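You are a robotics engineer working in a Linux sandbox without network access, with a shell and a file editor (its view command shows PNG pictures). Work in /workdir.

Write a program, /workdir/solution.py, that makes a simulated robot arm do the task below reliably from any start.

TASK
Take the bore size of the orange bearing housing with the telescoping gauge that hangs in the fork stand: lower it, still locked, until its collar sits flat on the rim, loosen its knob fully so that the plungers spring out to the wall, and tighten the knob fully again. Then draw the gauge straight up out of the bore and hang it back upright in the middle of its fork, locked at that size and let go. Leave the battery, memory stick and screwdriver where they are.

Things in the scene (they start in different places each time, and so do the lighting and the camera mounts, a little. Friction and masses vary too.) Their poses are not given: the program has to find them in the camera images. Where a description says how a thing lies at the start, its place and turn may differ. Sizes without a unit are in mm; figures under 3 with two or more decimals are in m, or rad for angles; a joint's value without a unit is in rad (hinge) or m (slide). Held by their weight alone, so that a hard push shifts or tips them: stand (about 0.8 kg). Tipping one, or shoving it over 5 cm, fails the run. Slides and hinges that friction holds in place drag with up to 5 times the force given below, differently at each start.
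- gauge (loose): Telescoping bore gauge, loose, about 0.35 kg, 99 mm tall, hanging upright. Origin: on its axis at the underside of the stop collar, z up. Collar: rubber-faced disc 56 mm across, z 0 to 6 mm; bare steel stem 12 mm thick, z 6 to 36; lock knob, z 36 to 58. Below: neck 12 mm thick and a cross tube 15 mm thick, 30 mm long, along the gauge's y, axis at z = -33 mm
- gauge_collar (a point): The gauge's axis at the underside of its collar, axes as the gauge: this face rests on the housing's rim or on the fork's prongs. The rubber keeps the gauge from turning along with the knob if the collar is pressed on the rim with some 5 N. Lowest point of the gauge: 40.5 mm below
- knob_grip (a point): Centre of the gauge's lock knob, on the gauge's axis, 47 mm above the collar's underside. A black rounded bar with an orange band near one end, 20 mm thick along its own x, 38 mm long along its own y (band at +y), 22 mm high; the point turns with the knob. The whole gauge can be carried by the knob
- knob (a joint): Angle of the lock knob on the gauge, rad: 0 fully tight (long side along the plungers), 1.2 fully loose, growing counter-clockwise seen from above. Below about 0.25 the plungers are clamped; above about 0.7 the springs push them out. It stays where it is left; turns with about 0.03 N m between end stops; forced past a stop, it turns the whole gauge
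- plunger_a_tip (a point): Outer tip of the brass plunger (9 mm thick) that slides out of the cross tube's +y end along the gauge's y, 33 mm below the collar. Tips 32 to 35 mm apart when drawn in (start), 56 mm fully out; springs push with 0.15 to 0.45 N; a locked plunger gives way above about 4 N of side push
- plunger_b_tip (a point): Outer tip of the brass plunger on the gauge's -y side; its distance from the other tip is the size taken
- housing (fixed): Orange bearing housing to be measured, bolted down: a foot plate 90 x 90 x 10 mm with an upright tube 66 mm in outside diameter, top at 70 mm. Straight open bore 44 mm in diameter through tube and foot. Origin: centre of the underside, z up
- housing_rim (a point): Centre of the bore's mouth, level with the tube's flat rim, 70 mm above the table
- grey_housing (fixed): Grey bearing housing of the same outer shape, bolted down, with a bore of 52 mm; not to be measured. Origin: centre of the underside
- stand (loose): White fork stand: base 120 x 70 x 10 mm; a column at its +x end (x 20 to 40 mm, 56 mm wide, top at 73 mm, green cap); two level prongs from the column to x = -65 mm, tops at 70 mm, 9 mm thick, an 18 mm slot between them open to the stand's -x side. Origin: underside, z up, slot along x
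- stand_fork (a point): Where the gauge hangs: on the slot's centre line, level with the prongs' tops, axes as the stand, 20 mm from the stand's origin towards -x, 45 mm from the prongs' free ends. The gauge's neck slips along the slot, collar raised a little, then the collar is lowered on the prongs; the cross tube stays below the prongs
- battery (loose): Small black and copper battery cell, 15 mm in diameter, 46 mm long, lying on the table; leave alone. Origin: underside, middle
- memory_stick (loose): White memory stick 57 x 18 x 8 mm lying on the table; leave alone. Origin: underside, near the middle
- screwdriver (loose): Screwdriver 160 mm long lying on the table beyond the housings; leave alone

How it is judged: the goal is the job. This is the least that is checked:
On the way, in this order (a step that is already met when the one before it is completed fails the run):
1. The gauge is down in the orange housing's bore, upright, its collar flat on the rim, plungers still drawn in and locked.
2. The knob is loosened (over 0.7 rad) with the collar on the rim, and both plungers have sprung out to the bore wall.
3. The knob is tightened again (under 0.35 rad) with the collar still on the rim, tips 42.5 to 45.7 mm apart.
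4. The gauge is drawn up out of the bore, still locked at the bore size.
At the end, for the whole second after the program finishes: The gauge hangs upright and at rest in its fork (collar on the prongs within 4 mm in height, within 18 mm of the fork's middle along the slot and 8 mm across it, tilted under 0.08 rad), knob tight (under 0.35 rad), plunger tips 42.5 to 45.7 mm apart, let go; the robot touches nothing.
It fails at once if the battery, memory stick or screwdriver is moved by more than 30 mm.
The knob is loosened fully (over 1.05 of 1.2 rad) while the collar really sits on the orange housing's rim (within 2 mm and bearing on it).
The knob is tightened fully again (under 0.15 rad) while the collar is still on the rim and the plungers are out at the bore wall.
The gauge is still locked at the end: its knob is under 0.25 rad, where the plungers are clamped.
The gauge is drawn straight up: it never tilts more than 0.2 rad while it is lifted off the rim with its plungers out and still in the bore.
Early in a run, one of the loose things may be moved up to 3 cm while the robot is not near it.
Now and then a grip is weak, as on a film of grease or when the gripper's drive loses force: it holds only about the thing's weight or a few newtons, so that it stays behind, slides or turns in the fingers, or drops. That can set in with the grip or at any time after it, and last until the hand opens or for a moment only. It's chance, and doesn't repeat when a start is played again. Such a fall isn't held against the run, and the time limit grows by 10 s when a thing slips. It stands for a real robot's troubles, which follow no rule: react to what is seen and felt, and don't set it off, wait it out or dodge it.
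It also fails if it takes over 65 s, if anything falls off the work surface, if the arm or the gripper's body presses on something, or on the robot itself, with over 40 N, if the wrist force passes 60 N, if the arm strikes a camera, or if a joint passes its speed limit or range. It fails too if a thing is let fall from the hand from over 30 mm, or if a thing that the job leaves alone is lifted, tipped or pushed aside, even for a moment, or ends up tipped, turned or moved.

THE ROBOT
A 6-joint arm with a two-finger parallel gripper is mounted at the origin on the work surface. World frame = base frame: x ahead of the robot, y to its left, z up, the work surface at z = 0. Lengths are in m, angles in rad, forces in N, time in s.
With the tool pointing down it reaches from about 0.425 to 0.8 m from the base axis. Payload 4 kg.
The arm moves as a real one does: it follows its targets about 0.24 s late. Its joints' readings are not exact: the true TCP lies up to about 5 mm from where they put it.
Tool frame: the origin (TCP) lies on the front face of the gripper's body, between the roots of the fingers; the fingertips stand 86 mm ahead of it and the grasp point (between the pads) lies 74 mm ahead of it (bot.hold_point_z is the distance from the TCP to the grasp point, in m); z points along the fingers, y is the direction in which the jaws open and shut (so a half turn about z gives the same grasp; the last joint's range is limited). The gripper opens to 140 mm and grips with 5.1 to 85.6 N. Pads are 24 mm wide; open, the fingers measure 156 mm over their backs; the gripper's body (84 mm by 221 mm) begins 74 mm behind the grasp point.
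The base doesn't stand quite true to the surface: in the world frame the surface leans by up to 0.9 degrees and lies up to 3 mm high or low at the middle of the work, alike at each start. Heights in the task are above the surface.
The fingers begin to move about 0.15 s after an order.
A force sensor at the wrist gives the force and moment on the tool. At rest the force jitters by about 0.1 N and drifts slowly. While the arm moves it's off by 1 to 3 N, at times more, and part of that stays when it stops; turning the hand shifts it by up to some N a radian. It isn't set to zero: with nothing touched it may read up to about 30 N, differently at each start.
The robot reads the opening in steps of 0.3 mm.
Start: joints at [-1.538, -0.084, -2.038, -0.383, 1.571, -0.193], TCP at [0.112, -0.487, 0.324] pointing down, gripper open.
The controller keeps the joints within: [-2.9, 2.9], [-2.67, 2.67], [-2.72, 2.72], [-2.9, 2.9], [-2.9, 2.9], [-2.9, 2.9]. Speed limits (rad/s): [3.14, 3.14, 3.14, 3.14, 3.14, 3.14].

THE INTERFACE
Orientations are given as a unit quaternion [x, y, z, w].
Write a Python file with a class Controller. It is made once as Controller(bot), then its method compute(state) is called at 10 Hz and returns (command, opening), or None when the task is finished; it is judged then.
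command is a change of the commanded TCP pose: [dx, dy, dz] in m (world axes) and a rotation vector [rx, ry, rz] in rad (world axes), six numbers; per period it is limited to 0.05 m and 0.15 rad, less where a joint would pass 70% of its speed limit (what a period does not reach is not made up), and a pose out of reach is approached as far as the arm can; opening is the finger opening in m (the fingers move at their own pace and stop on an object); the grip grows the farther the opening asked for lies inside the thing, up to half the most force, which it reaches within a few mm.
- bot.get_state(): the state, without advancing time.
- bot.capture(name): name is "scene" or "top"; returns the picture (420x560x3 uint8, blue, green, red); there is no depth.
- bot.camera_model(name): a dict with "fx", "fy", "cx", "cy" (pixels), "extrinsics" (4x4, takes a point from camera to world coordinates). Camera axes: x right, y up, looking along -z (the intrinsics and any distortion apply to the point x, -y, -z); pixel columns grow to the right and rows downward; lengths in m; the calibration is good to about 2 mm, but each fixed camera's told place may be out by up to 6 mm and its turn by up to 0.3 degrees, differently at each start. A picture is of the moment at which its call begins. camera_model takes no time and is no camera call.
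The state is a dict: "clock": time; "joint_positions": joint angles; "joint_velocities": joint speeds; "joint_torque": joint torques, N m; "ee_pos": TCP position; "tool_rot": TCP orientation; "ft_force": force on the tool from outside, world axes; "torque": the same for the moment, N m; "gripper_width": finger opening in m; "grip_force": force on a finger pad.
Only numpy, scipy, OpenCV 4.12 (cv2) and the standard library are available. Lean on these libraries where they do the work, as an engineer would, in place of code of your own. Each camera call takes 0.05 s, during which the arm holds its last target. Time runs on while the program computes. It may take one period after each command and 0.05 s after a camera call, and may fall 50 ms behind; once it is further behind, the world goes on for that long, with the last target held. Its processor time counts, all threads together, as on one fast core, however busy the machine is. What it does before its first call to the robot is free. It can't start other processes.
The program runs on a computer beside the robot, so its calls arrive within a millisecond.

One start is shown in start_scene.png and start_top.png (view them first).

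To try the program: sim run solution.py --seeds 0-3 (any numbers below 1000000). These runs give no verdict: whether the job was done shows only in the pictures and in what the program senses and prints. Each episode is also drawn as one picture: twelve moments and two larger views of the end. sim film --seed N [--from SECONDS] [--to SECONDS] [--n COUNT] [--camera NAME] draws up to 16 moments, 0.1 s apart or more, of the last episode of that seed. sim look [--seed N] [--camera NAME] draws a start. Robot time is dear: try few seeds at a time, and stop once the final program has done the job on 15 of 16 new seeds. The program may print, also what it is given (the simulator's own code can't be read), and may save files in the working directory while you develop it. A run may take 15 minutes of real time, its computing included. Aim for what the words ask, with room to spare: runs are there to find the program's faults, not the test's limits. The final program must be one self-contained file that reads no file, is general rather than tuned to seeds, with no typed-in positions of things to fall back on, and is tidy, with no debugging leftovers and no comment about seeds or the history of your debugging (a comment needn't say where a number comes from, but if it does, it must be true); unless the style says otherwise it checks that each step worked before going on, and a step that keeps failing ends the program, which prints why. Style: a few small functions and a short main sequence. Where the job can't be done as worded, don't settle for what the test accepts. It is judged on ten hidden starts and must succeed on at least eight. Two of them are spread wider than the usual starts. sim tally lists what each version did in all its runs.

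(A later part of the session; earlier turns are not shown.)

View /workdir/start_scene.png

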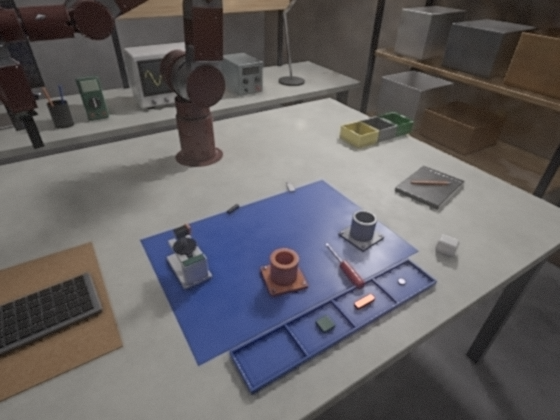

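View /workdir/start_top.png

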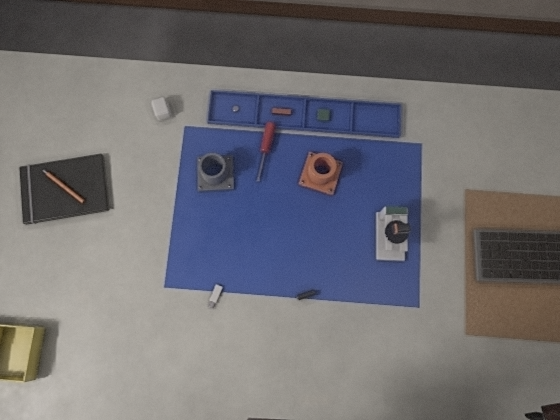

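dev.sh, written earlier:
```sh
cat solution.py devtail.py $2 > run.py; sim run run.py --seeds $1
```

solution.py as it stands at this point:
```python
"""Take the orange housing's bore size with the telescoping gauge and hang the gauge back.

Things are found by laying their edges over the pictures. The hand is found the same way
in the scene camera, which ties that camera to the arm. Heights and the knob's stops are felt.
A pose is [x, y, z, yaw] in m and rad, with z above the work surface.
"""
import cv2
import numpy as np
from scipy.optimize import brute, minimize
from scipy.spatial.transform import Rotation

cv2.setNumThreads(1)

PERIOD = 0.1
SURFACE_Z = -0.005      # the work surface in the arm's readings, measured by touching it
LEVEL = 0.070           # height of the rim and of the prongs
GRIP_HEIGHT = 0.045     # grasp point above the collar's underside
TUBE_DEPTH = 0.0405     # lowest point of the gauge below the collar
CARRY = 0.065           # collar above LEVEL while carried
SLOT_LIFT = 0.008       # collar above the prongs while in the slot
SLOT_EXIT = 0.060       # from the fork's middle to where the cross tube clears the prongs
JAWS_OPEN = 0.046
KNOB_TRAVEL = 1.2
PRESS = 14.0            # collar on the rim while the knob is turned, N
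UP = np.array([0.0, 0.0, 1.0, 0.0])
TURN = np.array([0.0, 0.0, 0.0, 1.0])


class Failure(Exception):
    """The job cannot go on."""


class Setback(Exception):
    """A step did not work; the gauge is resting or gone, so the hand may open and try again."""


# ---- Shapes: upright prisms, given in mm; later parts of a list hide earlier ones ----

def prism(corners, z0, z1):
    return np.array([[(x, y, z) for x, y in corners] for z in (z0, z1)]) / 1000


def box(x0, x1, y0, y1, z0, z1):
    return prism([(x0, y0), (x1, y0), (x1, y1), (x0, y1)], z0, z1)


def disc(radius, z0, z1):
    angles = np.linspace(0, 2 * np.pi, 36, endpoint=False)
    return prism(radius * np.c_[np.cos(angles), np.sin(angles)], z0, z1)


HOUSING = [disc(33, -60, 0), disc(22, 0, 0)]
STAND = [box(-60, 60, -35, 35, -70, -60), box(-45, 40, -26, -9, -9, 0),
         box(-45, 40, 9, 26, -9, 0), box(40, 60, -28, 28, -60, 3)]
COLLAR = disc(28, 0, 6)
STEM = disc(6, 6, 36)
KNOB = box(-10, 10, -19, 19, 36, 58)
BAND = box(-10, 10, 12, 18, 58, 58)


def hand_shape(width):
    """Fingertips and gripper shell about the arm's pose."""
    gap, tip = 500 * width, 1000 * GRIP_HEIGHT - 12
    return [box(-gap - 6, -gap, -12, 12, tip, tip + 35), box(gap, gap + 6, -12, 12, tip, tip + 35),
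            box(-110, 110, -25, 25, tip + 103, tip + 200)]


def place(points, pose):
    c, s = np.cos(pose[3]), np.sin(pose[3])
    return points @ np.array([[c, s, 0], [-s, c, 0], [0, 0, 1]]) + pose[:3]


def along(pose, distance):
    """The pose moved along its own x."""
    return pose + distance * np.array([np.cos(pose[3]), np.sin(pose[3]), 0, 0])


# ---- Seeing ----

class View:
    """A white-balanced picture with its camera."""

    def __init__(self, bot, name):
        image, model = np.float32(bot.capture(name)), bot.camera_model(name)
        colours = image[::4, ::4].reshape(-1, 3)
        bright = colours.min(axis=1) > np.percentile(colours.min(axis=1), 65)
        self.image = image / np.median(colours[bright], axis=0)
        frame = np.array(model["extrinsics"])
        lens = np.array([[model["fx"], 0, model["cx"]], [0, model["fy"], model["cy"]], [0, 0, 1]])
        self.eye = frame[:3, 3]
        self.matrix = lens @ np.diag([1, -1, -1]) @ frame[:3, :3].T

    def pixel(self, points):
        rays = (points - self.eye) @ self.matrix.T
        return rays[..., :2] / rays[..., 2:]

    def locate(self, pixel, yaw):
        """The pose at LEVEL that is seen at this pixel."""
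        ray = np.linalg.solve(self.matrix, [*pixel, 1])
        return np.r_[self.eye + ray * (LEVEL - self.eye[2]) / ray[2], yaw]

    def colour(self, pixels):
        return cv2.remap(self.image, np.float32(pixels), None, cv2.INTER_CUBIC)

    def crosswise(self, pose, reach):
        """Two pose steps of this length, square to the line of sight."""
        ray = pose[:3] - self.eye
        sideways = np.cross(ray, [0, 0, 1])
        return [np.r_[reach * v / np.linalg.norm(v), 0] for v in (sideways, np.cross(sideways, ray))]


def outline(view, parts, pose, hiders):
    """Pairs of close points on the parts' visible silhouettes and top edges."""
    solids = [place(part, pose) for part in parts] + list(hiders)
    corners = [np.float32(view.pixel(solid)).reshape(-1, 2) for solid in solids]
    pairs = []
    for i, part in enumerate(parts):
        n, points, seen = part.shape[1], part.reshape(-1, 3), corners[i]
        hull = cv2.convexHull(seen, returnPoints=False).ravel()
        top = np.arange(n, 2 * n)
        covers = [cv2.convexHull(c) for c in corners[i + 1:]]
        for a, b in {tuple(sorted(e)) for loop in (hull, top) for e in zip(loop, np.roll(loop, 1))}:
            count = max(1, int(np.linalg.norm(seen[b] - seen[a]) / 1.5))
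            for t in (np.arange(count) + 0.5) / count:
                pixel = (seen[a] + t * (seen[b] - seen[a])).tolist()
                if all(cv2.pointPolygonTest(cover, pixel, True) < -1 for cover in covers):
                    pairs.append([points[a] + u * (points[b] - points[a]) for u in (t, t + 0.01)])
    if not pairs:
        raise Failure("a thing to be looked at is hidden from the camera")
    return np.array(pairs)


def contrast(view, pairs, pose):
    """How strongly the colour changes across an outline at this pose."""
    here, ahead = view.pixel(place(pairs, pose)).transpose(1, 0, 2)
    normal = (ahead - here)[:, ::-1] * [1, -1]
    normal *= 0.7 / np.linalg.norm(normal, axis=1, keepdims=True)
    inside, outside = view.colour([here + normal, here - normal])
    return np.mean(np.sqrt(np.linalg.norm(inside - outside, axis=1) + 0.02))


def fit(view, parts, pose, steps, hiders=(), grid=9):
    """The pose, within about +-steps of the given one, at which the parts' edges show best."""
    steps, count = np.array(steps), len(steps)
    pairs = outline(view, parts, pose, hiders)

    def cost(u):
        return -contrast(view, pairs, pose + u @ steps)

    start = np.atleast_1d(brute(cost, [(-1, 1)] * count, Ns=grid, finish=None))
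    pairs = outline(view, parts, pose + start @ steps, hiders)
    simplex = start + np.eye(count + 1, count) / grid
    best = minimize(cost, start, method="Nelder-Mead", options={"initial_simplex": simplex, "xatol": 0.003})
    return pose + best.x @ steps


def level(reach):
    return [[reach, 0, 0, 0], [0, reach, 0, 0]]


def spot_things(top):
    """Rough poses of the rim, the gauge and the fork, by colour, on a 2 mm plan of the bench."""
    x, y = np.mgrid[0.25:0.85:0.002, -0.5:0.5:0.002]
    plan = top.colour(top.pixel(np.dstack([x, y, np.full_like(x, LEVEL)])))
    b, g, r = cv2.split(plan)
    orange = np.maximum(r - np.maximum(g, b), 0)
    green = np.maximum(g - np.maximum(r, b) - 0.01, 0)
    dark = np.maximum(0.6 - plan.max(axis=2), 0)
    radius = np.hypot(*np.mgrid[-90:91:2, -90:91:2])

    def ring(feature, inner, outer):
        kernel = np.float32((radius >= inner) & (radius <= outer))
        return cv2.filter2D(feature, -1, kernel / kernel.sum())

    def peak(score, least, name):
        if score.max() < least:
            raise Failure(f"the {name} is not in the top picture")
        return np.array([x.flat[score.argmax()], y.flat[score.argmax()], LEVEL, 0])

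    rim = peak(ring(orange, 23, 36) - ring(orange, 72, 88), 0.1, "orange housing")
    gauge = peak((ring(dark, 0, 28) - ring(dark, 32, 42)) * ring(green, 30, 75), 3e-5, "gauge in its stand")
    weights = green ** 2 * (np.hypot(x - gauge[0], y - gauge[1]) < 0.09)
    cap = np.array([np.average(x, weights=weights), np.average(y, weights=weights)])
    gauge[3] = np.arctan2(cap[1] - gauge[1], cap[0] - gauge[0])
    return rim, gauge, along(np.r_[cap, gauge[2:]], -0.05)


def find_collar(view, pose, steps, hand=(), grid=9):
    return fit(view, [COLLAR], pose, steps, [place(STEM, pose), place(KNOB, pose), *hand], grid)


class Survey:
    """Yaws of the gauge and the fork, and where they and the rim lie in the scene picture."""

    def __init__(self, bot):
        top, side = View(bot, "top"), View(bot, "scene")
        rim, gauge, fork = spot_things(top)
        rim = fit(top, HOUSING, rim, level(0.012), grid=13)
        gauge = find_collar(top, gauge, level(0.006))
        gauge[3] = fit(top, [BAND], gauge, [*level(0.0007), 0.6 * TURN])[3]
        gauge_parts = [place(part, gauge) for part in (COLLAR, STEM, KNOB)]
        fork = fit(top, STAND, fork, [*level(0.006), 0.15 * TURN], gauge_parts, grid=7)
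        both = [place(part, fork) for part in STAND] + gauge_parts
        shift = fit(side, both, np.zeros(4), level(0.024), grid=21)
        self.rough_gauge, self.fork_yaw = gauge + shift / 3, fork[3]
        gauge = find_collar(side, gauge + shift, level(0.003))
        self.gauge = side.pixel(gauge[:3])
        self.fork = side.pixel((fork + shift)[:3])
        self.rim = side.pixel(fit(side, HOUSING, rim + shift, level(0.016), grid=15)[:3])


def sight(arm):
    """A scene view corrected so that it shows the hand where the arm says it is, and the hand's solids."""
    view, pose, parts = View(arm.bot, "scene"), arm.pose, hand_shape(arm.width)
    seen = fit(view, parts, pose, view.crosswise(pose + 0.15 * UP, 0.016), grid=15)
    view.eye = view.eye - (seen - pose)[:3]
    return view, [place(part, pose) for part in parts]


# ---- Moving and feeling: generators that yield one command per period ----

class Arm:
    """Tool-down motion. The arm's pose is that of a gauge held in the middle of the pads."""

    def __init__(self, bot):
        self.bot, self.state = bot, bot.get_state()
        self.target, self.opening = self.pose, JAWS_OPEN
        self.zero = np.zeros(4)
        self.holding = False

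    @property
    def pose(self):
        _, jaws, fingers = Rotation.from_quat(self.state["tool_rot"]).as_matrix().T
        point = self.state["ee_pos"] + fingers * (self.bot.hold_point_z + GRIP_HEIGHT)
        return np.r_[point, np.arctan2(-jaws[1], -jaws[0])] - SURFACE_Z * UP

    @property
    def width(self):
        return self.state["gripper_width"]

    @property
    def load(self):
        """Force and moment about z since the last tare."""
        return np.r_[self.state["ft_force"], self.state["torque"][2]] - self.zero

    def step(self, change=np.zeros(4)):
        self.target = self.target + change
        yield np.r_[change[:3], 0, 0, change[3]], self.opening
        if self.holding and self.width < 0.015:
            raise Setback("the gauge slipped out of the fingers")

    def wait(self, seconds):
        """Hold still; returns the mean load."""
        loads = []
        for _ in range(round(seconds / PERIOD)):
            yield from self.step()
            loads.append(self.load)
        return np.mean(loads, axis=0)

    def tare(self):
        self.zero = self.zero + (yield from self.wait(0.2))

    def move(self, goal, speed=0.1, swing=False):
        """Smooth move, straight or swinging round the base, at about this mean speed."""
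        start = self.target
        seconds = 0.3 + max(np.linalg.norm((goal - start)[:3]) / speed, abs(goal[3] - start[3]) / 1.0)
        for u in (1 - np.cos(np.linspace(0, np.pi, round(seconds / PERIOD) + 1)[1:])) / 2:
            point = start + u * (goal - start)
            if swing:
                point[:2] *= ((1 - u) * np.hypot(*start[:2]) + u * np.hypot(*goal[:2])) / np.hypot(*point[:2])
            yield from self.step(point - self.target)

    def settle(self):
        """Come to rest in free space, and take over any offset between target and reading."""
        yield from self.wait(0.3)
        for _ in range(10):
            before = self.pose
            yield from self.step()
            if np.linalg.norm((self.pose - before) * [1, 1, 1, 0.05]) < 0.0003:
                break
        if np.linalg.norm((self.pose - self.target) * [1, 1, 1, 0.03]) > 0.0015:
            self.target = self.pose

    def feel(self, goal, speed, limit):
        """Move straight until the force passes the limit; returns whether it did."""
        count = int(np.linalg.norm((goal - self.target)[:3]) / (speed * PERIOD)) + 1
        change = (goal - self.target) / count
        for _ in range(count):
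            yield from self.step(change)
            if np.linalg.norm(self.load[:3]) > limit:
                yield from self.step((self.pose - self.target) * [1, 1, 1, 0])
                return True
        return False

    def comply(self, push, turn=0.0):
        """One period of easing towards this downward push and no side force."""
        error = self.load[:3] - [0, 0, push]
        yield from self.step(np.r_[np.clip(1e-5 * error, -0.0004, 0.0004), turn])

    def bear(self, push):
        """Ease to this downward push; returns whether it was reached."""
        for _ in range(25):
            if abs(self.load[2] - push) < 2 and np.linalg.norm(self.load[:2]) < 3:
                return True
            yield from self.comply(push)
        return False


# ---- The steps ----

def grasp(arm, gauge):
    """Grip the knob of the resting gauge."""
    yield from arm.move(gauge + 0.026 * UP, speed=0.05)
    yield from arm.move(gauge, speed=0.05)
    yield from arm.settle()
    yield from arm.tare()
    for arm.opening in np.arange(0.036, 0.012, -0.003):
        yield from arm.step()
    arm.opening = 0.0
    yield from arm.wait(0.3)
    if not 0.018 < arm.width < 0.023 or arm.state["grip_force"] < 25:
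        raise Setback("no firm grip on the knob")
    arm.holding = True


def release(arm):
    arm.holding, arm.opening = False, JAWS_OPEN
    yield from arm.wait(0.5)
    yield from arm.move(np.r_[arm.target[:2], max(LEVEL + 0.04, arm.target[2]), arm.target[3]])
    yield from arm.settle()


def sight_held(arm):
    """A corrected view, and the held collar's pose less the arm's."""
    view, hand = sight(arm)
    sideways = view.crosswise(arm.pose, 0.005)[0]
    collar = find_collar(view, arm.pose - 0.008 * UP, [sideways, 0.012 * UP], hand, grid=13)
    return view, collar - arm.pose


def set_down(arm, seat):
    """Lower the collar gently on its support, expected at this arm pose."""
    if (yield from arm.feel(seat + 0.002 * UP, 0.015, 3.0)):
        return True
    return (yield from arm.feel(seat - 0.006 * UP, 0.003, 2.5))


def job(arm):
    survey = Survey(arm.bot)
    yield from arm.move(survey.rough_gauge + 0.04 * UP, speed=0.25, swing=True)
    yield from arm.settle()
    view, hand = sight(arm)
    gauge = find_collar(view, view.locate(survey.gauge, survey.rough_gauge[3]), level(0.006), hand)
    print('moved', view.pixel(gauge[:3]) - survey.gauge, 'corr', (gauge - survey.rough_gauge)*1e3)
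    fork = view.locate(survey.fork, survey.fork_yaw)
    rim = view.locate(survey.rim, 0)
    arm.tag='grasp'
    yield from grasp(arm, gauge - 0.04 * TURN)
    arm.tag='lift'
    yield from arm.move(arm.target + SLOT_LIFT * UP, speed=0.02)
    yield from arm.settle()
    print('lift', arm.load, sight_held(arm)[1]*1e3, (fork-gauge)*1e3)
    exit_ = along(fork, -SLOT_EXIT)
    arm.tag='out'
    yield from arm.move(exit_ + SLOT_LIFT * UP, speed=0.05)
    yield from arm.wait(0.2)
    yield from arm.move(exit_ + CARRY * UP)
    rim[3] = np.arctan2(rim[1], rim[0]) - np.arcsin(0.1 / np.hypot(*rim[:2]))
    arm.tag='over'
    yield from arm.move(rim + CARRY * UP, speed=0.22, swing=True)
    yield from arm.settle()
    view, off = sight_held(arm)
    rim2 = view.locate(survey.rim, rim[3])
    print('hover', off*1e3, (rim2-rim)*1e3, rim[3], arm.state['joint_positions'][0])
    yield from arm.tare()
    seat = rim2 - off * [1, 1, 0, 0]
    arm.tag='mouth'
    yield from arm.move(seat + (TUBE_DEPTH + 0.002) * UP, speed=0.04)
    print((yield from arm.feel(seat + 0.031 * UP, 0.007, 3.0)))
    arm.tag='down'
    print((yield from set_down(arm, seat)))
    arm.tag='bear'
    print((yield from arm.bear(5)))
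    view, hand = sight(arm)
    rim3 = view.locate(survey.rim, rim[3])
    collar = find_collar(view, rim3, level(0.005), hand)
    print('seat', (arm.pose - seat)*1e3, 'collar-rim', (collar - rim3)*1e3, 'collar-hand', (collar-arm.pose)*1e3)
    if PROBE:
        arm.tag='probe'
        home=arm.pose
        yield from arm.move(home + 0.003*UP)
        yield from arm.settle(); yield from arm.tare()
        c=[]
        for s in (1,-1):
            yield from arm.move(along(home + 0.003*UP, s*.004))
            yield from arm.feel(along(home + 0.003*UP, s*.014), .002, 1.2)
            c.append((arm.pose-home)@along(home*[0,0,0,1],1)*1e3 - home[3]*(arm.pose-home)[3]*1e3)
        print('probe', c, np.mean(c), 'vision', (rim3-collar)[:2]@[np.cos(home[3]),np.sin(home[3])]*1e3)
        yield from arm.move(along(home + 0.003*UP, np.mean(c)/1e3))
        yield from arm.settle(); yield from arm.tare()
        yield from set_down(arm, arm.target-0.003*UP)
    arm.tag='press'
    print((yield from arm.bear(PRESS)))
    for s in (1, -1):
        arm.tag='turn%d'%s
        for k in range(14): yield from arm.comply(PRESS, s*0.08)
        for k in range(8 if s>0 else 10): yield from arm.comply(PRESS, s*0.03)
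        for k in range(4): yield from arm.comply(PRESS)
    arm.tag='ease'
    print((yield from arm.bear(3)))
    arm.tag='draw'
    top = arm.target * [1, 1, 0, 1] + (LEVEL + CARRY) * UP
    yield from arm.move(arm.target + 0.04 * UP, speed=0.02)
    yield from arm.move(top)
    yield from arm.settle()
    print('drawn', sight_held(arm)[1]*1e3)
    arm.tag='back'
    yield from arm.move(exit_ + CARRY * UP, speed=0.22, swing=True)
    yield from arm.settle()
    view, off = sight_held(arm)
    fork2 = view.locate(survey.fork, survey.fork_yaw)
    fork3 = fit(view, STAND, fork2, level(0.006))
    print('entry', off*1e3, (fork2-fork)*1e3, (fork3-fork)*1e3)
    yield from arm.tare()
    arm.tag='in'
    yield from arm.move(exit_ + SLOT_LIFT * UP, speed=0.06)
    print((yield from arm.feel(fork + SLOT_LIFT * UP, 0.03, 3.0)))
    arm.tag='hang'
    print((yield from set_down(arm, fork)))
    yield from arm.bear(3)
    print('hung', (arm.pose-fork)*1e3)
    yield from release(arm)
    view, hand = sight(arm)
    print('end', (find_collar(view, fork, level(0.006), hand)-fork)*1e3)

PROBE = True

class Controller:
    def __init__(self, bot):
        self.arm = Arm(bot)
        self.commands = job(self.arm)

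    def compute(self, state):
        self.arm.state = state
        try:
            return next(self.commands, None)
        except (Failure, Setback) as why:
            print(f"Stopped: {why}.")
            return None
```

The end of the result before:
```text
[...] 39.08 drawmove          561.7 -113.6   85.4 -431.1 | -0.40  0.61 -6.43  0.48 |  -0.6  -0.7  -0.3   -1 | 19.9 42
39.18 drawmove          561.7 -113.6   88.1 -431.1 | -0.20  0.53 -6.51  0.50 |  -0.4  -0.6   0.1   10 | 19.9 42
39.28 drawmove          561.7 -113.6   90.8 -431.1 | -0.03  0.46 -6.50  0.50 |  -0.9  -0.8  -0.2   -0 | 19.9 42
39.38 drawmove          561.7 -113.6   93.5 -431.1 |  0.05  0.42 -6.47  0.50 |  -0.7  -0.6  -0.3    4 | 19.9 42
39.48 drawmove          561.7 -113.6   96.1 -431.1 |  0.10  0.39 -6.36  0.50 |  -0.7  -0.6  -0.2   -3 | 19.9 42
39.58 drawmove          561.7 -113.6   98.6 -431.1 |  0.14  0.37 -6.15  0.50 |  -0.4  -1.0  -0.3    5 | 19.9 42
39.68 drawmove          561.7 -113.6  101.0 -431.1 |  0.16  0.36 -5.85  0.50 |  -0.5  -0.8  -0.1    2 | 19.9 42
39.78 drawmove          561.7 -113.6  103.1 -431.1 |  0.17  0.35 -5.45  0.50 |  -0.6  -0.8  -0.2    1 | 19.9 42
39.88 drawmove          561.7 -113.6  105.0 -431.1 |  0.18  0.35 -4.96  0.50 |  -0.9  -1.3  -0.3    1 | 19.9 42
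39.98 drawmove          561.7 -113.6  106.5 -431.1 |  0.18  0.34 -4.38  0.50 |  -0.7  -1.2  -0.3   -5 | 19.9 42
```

```bash
cd /workdir; python3 - <<'E'
s=open('solution.py').read()
s=s.replace('''    def locate(self, pixel, yaw):
        """The pose at LEVEL that is seen at this pixel."""
        ray = np.linalg.solve(self.matrix, [*pixel, 1])
        return np.r_[self.eye + ray * (LEVEL - self.eye[2]) / ray[2], yaw]
''','''    def locate(self, pixel, yaw, z=LEVEL):
        """The pose at height z that is seen at this pixel."""
        ray = np.linalg.solve(self.matrix, [*pixel, 1])
        return np.r_[self.eye + ray * (z - self.eye[2]) / ray[2], yaw]
''')
s=s.replace('tip + 103, tip + 200','tip + 106, tip + 203')
s=s[:s.index('    def comply(')].rstrip()+'''


# ---- The steps ----

def find_things(arm):
    """Survey the bench and go above the gauge; survey again if it has moved meanwhile."""
    for _ in range(ATTEMPTS):
        bench = Survey(arm.bot)
        yield from arm.move(bench.rough_gauge + HOVER * UP, speed=0.25, swing=True)
        yield from arm.settle()
        view, hand = sight(arm)
        expected = view.locate(bench.gauge, arm.target[3])
        gauge = find_collar(view, expected, level(0.008), hand)
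        if np.linalg.norm(gauge - expected) < 0.002 and shows_collar(view, gauge):
            bench.anchor(view)
            return bench, gauge
        print("The gauge has moved; looking again.")
        yield from arm.move(arm.target + [-0.05, -0.15, 0.04, 0], speed=0.25, swing=True)
        yield from arm.settle()
    raise Failure("the gauge is never where it was seen")


def find_resting_gauge(arm, bench):
    """Look for the gauge that was let go, on the rim or along the slot."""
    view, hand = sight(arm)
    if bench.at_rim(arm.pose):
        guess, steps = view.locate(bench.rim_pixel, 0), level(0.012)
    else:
        guess = along(view.locate(bench.fork_pixel, bench.fork[3]), -0.015)
        steps = [along(guess, 0.028) - guess, 0.004 * view.crosswise(guess, 1)[0]]
    gauge = find_collar(view, guess, steps, hand, grid=19)
    if not shows_collar(view, gauge):
        raise Failure("the gauge is neither on the rim nor in its fork")
    return np.r_[gauge[:3], arm.target[3]]


def pick_up(arm, gauge):
    """Grip the knob and raise the gauge a little off its support."""
    yield from arm.move(gauge + 0.028 * UP, speed=0.06)
    yield from arm.move(gauge, speed=0.06)
    yield from arm.settle()
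    yield from arm.tare()
    for arm.opening in np.arange(0.034, 0.012, -0.003):
        yield from arm.step()
    arm.opening = 0.0
    yield from arm.wait(0.3)
    if not 0.018 < arm.width < 0.023 or arm.state["grip_force"] < 25:
        raise Setback("no firm grip on the knob")
    arm.holding = True
    yield from arm.move(gauge + LIFT * UP, speed=0.02)
    yield from arm.settle()
    if arm.load[2] > -2.0 or sight_held(arm)[1][2] < 0:
        yield from put_back(arm, "the gauge did not come up with the hand")
    yield from arm.tare()


def set_down(arm, seat):
    """Lower the collar gently on its support, which is expected at this arm pose."""
    return ((yield from arm.feel(seat + 0.002 * UP, 0.015, 3.0))
            or (yield from arm.feel(seat - 0.006 * UP, 0.003, 2.5)))


def put_back(arm, why):
    """Give up a poor grip, with the gauge lowered on the support just below it."""
    yield from arm.feel(arm.target * FLAT + LEVEL * UP, 0.006, 6.0)
    raise Setback(why)


def release(arm):
    arm.holding, arm.opening = False, JAWS_OPEN
    yield from arm.wait(0.5)
    yield from arm.move(arm.target * FLAT + (LEVEL + HOVER) * UP)
    yield from arm.settle()


def sight_held(arm):
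    """A corrected view, and the held gauge's pose less the arm's; its z is zero unless it has slid."""
    view, hand = sight(arm)
    pose = arm.pose
    collar = find_collar(view, pose - 0.008 * UP, [view.crosswise(pose, 0.005)[0], 0.012 * UP], hand, grid=13)
    if collar[2] > pose[2] - 0.0035:
        collar = view.locate(view.pixel(collar[:3]), pose[3], pose[2])
    return view, np.round(collar - pose, 6)


def carry(arm, place):
    """Rise, swing over to a place and look there; returns what sight_held does."""
    yield from arm.move(arm.target * FLAT + (LEVEL + CARRY) * UP)
    yield from arm.move(place + CARRY * UP, speed=0.22, swing=True)
    yield from arm.settle()
    yield from arm.tare()
    return sight_held(arm)


def leave_fork(arm, bench):
    if (yield from arm.feel(along(bench.fork, -SLOT_EXIT) + LIFT * UP, 0.04, 3.5)):
        yield from arm.move(bench.fork + LIFT * UP, speed=0.04)
        yield from put_back(arm, "the gauge dragged in the slot")
    yield from arm.wait(0.3)


def enter_bore(arm, bench):
    """Bring the cross tube through the bore's mouth; returns the arm pose that seats the collar."""
    for _ in range(ATTEMPTS):
        view, offset = yield from carry(arm, bench.rim)
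        seat = view.locate(bench.rim_pixel, bench.rim[3]) - offset
        yield from arm.move(seat + (TUBE_DEPTH + 0.002) * UP, speed=0.04)
        if not (yield from arm.feel(seat + (TUBE_DEPTH - 0.009) * UP, 0.007, 3.0)):
            return seat
        print("The cross tube met the rim; looking again.")
    raise Failure("the gauge does not go into the bore")


def seat_collar(arm, bench, seat):
    """Set the collar on the rim, and shift it until it is seen in the rim's middle."""
    for _ in range(ATTEMPTS):
        yield from arm.move(seat * FLAT + arm.target[2] * UP)
        if not (yield from set_down(arm, seat)) or abs(arm.pose[2] - LEVEL) > 0.004:
            raise Setback("the knob has slid in the fingers")
        yield from arm.wait(0.2)
        view, hand = sight(arm)
        rim = view.locate(bench.rim_pixel, seat[3])
        error = find_collar(view, rim, level(0.006), hand) - rim
        if np.linalg.norm(error) < CENTRED:
            return
        seat = np.r_[(arm.pose - error)[:3], seat[3]]
        yield from arm.move(arm.target + 0.003 * UP)
        yield from arm.wait(0.3)
    raise Setback("the collar does not stay in the rim's middle")


def keep_pressed(arm, turn=0.0):
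    """One period of holding the collar on the rim while the hand turns by this much."""
    ease = np.clip(3e-5 * (arm.load[2] - PRESS), -0.00025, 0.00025)
    yield from arm.step(ease * UP + turn * TURN)
    if arm.pose[2] < LEVEL - 0.005:
        raise Setback("the fingers slide down the knob")


def turn_knob(arm, sense):
    """Turn through the knob's travel (+1 loosens); returns whether it ran free up to a stop there."""
    start, free = arm.pose[3], []
    while (travel := sense * (arm.pose[3] - start)) < KNOB_TRAVEL + 0.15:
        yield from keep_pressed(arm, sense * (0.08 if travel < 0.72 else 0.025))
        drag = -sense * arm.load[3]
        if travel < KNOB_TRAVEL - 0.15:
            free.append(drag)
        elif drag > np.median(free[-5:]) + 0.06 and arm.load[2] > PRESS / 2:
            yield from arm.wait(0.3)
            return True
    return False


def take_size(arm):
    """Loosen the knob fully and tighten it fully, with the collar pressed on the rim."""
    for _ in range(30):
        if arm.load[2] > 0.8 * PRESS:
            break
        yield from keep_pressed(arm)
    else:
        raise Setback("the grip does not pass on the push")
    for _ in range(2):
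        loosened = yield from turn_knob(arm, +1)
        if (yield from turn_knob(arm, -1)) and loosened:
            return
    raise Setback("the knob did not run from stop to stop")


def draw_out(arm):
    """Draw the gauge straight up, slowly at first, because the arm strays as its joints reverse."""
    line = arm.pose
    while arm.pose[2] < LEVEL + TUBE_DEPTH:
        rise = np.interp(arm.target[2] - line[2], [0.002, 0.012], [0.0003, 0.002])
        yield from arm.step(rise * UP)


def enter_fork(arm, bench):
    """Bring the neck into the slot; returns the arm pose that hangs the gauge in the fork's middle."""
    for _ in range(ATTEMPTS):
        view, offset = yield from carry(arm, along(bench.fork, -SLOT_EXIT))
        seat = view.locate(bench.fork_pixel, bench.fork[3]) - offset
        entry = along(seat, -SLOT_EXIT) + LIFT * UP
        yield from arm.move(entry, speed=0.06)
        if not (yield from arm.feel(along(seat, -0.03) + LIFT * UP, 0.025, 3.5)):
            return seat
        print("The gauge met the prongs; looking again.")
        yield from arm.move(entry)
    raise Failure("the gauge does not go into its fork")


def hang(arm, bench, seat):
    """Set the gauge down in the fork's middle, let go and check that it hangs there."""
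    if (yield from arm.feel(seat * FLAT + arm.target[2] * UP, 0.03, 3.5)):
        yield from put_back(arm, "the gauge dragged in the slot")
    yield from arm.wait(0.2)
    yield from set_down(arm, seat)
    yield from release(arm)
    if np.linalg.norm((find_resting_gauge(arm, bench) - bench.fork)[:2]) > 0.01:
        raise Setback("the gauge does not hang in the fork's middle")


def job(arm):
    bench, gauge = yield from find_things(arm)
    gauge[3] -= 0.03    # err clockwise, where closing the jaws cannot loosen the knob
    sized = False
    for _ in range(ATTEMPTS + 1):
        try:
            yield from pick_up(arm, gauge)
            in_bore = bench.at_rim(gauge)
            seat = bench.rim if in_bore else bench.fork
            if not in_bore and not sized:
                yield from leave_fork(arm, bench)
                seat = yield from enter_bore(arm, bench)
            if in_bore or not sized:
                yield from seat_collar(arm, bench, seat)
                yield from take_size(arm)
                yield from draw_out(arm)
                sized = True
                seat = yield from enter_fork(arm, bench)
            yield from hang(arm, bench, seat)
            print("The gauge hangs in its fork, locked at the bore's size.")
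            return
        except Setback as why:
            print(f"Setback: {why}.")
            yield from release(arm)
            gauge = find_resting_gauge(arm, bench)
    raise Failure("too many setbacks")


class Controller:
    def __init__(self, bot):
        self.arm = Arm(bot)
        self.commands = job(self.arm)

    def compute(self, state):
        self.arm.state = state
        try:
            return next(self.commands, None)
        except Failure as why:
            print(f"Stopped: {why}.")
            return None
'''
s=s.replace('''        self.rough_gauge, self.fork_yaw = gauge + shift / 3, fork[3]
''','''        self.rough_gauge, self.fork, self.rim = gauge + shift / 3, fork, rim
''').replace("self.fork = side.pixel","self.fork_pixel = side.pixel").replace('''        self.rim = side.pixel(fit(side, HOUSING, rim + shift, level(0.016), grid=15)[:3])
''','''        self.rim_pixel = side.pixel(fit(side, HOUSING, rim + shift, level(0.016), grid=15)[:3])

    def anchor(self, view):
        """Place the fork and the rim by a corrected view."""
        self.fork = view.locate(self.fork_pixel, self.fork[3])
        self.rim = view.locate(self.rim_pixel, 0)
        # The plungers are to lie square to the arm's plane, the plane in which the hand strays.
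        self.rim[3] = np.arctan2(self.rim[1], self.rim[0]) - np.arcsin(ARM_OFFSET / np.hypot(*self.rim[:2]))

    def at_rim(self, pose):
        return np.linalg.norm((pose - self.rim)[:2]) < 0.04
''').replace('''

class Survey''','''

def shows_collar(view, pose):
    """Whether the collar's top face is dark at this pose."""
    return np.percentile(view.colour(view.pixel(place(disc(23, 6, 6), pose))).max(axis=2), 75) < 0.6


class Survey''').replace("SLOT_LIFT = 0.008       # collar above the prongs while in the slot","LIFT = 0.008            # collar above its support, as in the slot\nHOVER = 0.040           # open hand above its grip, clear of the knob").replace("UP = np.array([0.0, 0.0, 1.0, 0.0])","CENTRED = 0.0015        # collar to the rim's middle\nARM_OFFSET = 0.1        # the arm's plane passes the base axis at this distance\nATTEMPTS = 3\nFLAT = np.array([1.0, 1.0, 0.0, 1.0])\nUP = np.array([0.0, 0.0, 1.0, 0.0])").replace("PRESS = 14.0","PRESS = 15.0")
open('solution.py','w').write(s)
E
cat >> devtail.py <<'E'
_sh = sight_held
def sight_held(arm):
    r = _sh(arm); print('%.1f held' % arm.state['clock'], r[1]*1e3, 'dz', round((FITS[-1][2]-arm.pose)[2]*1e3,1), arm.load); return r
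def _wrap(name):
    f = globals()[name]
    def g(arm, *a):
        t = arm.state['clock']; r = yield from f(arm, *a)
        print('%.1f-%.1f' % (t, arm.state['clock']), name, r*1e3 if isinstance(r, np.ndarray) else r if isinstance(r, bool) else '', 'pose', arm.pose*1e3, 'load', arm.load); return r
    g.__code__ = g.__code__.replace(co_name='step'); globals()[name] = g
for _n in ('set_down','turn_knob', 'hang'): _wrap(_n)
E
cat > extra.py <<'E'
_carry = carry
def carry(arm, place):
    r = yield from _carry(arm, place)
    for d in (0.9, 1.7):
        yield from arm.move(place + CARRY*UP + d*TURN); yield from arm.settle(); sight_held(arm)
    yield from arm.move(place + CARRY*UP); yield from arm.settle(); yield from arm.tare()
    return r
E
cat > ana.py <<'E'
import sys,pickle,numpy as np
np.set_printoptions(precision=1,suppress=True,linewidth=200)
for f in sys.argv[1:]:
    log,views,fits=pickle.load(open(f,'rb'))
    L=[l for l in log if 'take_size' in l['tag'] or 'draw_out' in l['tag']]
    if not L: continue
    p0=L[0]['pose']; q=L[0]['joint_positions'][0]; R=np.array([[np.cos(q),np.sin(q),0],[-np.sin(q),np.cos(q),0],[0,0,1]])
    for l in L: print('%.1f %-22s'%(l['clock'],l['tag'][:22]),'pose',R@(l['pose']-p0)[:3]*1e3,'%.3f'%(l['pose'][3]-q),'tgt',R@(l['target']-p0)[:3]*1e3,'F',R@l['load'][:3],'%.0f'%(l['load'][3]*1e3))
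E
sh dev.sh 2,4,5 extra.py
```

```text
seed 2: ran (58.03 s, 0.28 s of it while the program computed)
  peaks (forces smoothed over 0.04 s; joint_speed as a share of its limit): {'wrist_N': 17.16, 'joint_speed': 0.41}
  printed:
    7.3 held [ 2.56 -2.81  0.    0.  ] dz -2.5 [-0.21  0.01 -3.97 -0.  ]
    13.8 held [-1.87  3.45  0.    0.  ] dz 2.0 [ 0.01 -0.01  0.    0.  ]
    15.5 held [-1.84  3.44  0.    0.  ] dz 2.0 [-0.05  0.37  0.22 -0.03]
    17.1 held [-1.32  4.07  0.    0.  ] dz 2.0 [-0.28  0.44 -0.13 -0.04]
    22.6-25.6 set_down True pose [544.91 352.89  70.6  422.12] load [-3.97 -1.16  6.5  -0.05]
    26.7-28.0 set_down True pose [545.21 352.27  70.61 422.1 ] load [-3.78 -1.13  6.18 -0.05]
    28.9-31.7 turn_knob True pose [ 547.31  352.23   70.53 1697.69] load [-0.74 -1.26  8.88 -0.18]
    31.7-34.5 turn_knob True pose [548.55 353.24  70.56 430.27] load [ 0.96  0.4  11.45  0.15]
    43.4 held [-1.89 -1.62  0.    0.  ] dz 1.0 [-0.01 -0.04 -0.05 -0.  ]
    45.0 held [-0.64 -0.55 -0.    0.  ] dz 0.3 [-0.06  0.25  0.13  0.  ]
    46.7 held [-0.67  0.2   0.    0.  ] dz 0.5 [ 0.17  0.54 -0.02 -0.02]
    53.2-54.9 set_down True pose [ 490.64 -219.48   69.96 -291.43] load [-3.04  1.34  6.8  -0.01]
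    51.9-56.6 hang  pose [ 490.61 -218.8   109.51 -291.48] load [-0.08 -0.08  3.86 -0.01]
    The gauge hangs in its fork, locked at the bore's size.
    data/r1799217175339980147.pkl
seed 4: ran (57.27 s, 0.47 s of it while the program computed)
  peaks (forces smoothed over 0.04 s; joint_speed as a share of its limit): {'wrist_N': 22.64, 'joint_speed': 0.41}
  printed:
    7.9 held [ 0.54 -1.07 -0.    0.  ] dz -0.8 [ 0.13  0.07 -4.87  0.  ]
    13.2 held [-1.82  2.49  0.    0.  ] dz 2.1 [-0.    0.07  0.07  0.  ]
    14.9 held [2.35 1.34 0.   0.  ] dz -1.1 [ 0.37 -0.41 -0.21 -0.04]
    16.6 held [-3.74 -0.11  0.    0.  ] dz 2.4 [ 0.65 -0.59 -0.08 -0.09]
    22.1-25.2 set_down True pose [ 603.33  -41.14   70.09 -233.74] load [-2.84  0.98  5.04 -0.01]
    26.4-27.6 set_down True pose [ 598.27  -37.72   70.09 -233.74] load [-2.67  0.85  4.7  -0.  ]
    28.8-30.1 set_down True pose [ 601.02  -39.46   70.08 -233.72] load [-3.26  1.04  5.51 -0.  ]
    30.9-33.4 turn_knob True pose [603.45 -39.1   70.02 942.39] load [-1.1   1.85 12.53 -0.23]
    33.4-36.1 turn_knob True pose [ 602.38  -39.8    70.05 -325.64] load [-1.61  0.04  9.53  0.12]
    42.5 held [-1.86 -0.71 -0.    0.  ] dz 1.3 [-0.01 -0.02 -0.    0.  ]
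    44.2 held [3.6 0.5 0.  0. ] dz -2.7 [ 0.4  -0.49 -0.27 -0.05]
    45.9 held [-3.39 -0.94 -0.    0.  ] dz 2.4 [ 0.58 -0.41 -0.08 -0.08]
    52.4-54.0 set_down True pose [ 636.26 -221.48   69.87 -292.99] load [-2.24  0.74  4.33  0.01]
    51.0-55.9 hang  pose [ 636.18 -221.02  109.67 -292.98] load [-0.17 -0.06  4.4   0.  ]
    The gauge hangs in its fork, locked at the bore's size.
    data/r1799217174113986630.pkl
seed 5: ran (34.12 s, 0.47 s of it while the program computed)
  peaks (forces smoothed over 0.04 s; joint_speed as a share of its limit): {'wrist_N': 4.61, 'joint_speed': 0.39}
  printed:
    7.5 held [-0.76 -1.98 -4.54  0.  ] dz -4.5 [-0.07 -0.21 -4.1  -0.  ]
    Setback: the gauge did not come up with the hand.
    14.8 held [-0.24 -0.63 -4.27  0.  ] dz -4.3 [-0.15  0.09 -3.81  0.01]
    Setback: the gauge did not come up with the hand.
    22.2 held [-0.88 -2.31 -4.79  0.  ] dz -4.8 [-0.08  0.19 -4.09  0.02]
    Setback: the gauge did not come up with the hand.
    29.5 held [-0.5  -1.33 -4.19  0.  ] dz -4.2 [-0.02 -0.06 -3.86 -0.  ]
    Setback: the gauge did not come up with the hand.
    Stopped: too many setbacks.
    data/r1799217158832889540.pkl
seed 2 drawn, picture: /workdir/pics/film_24_2.png
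seed 4 drawn, picture: /workdir/pics/film_24_4.png
seed 5 drawn, picture: /workdir/pics/film_24_5.png
3 run
```

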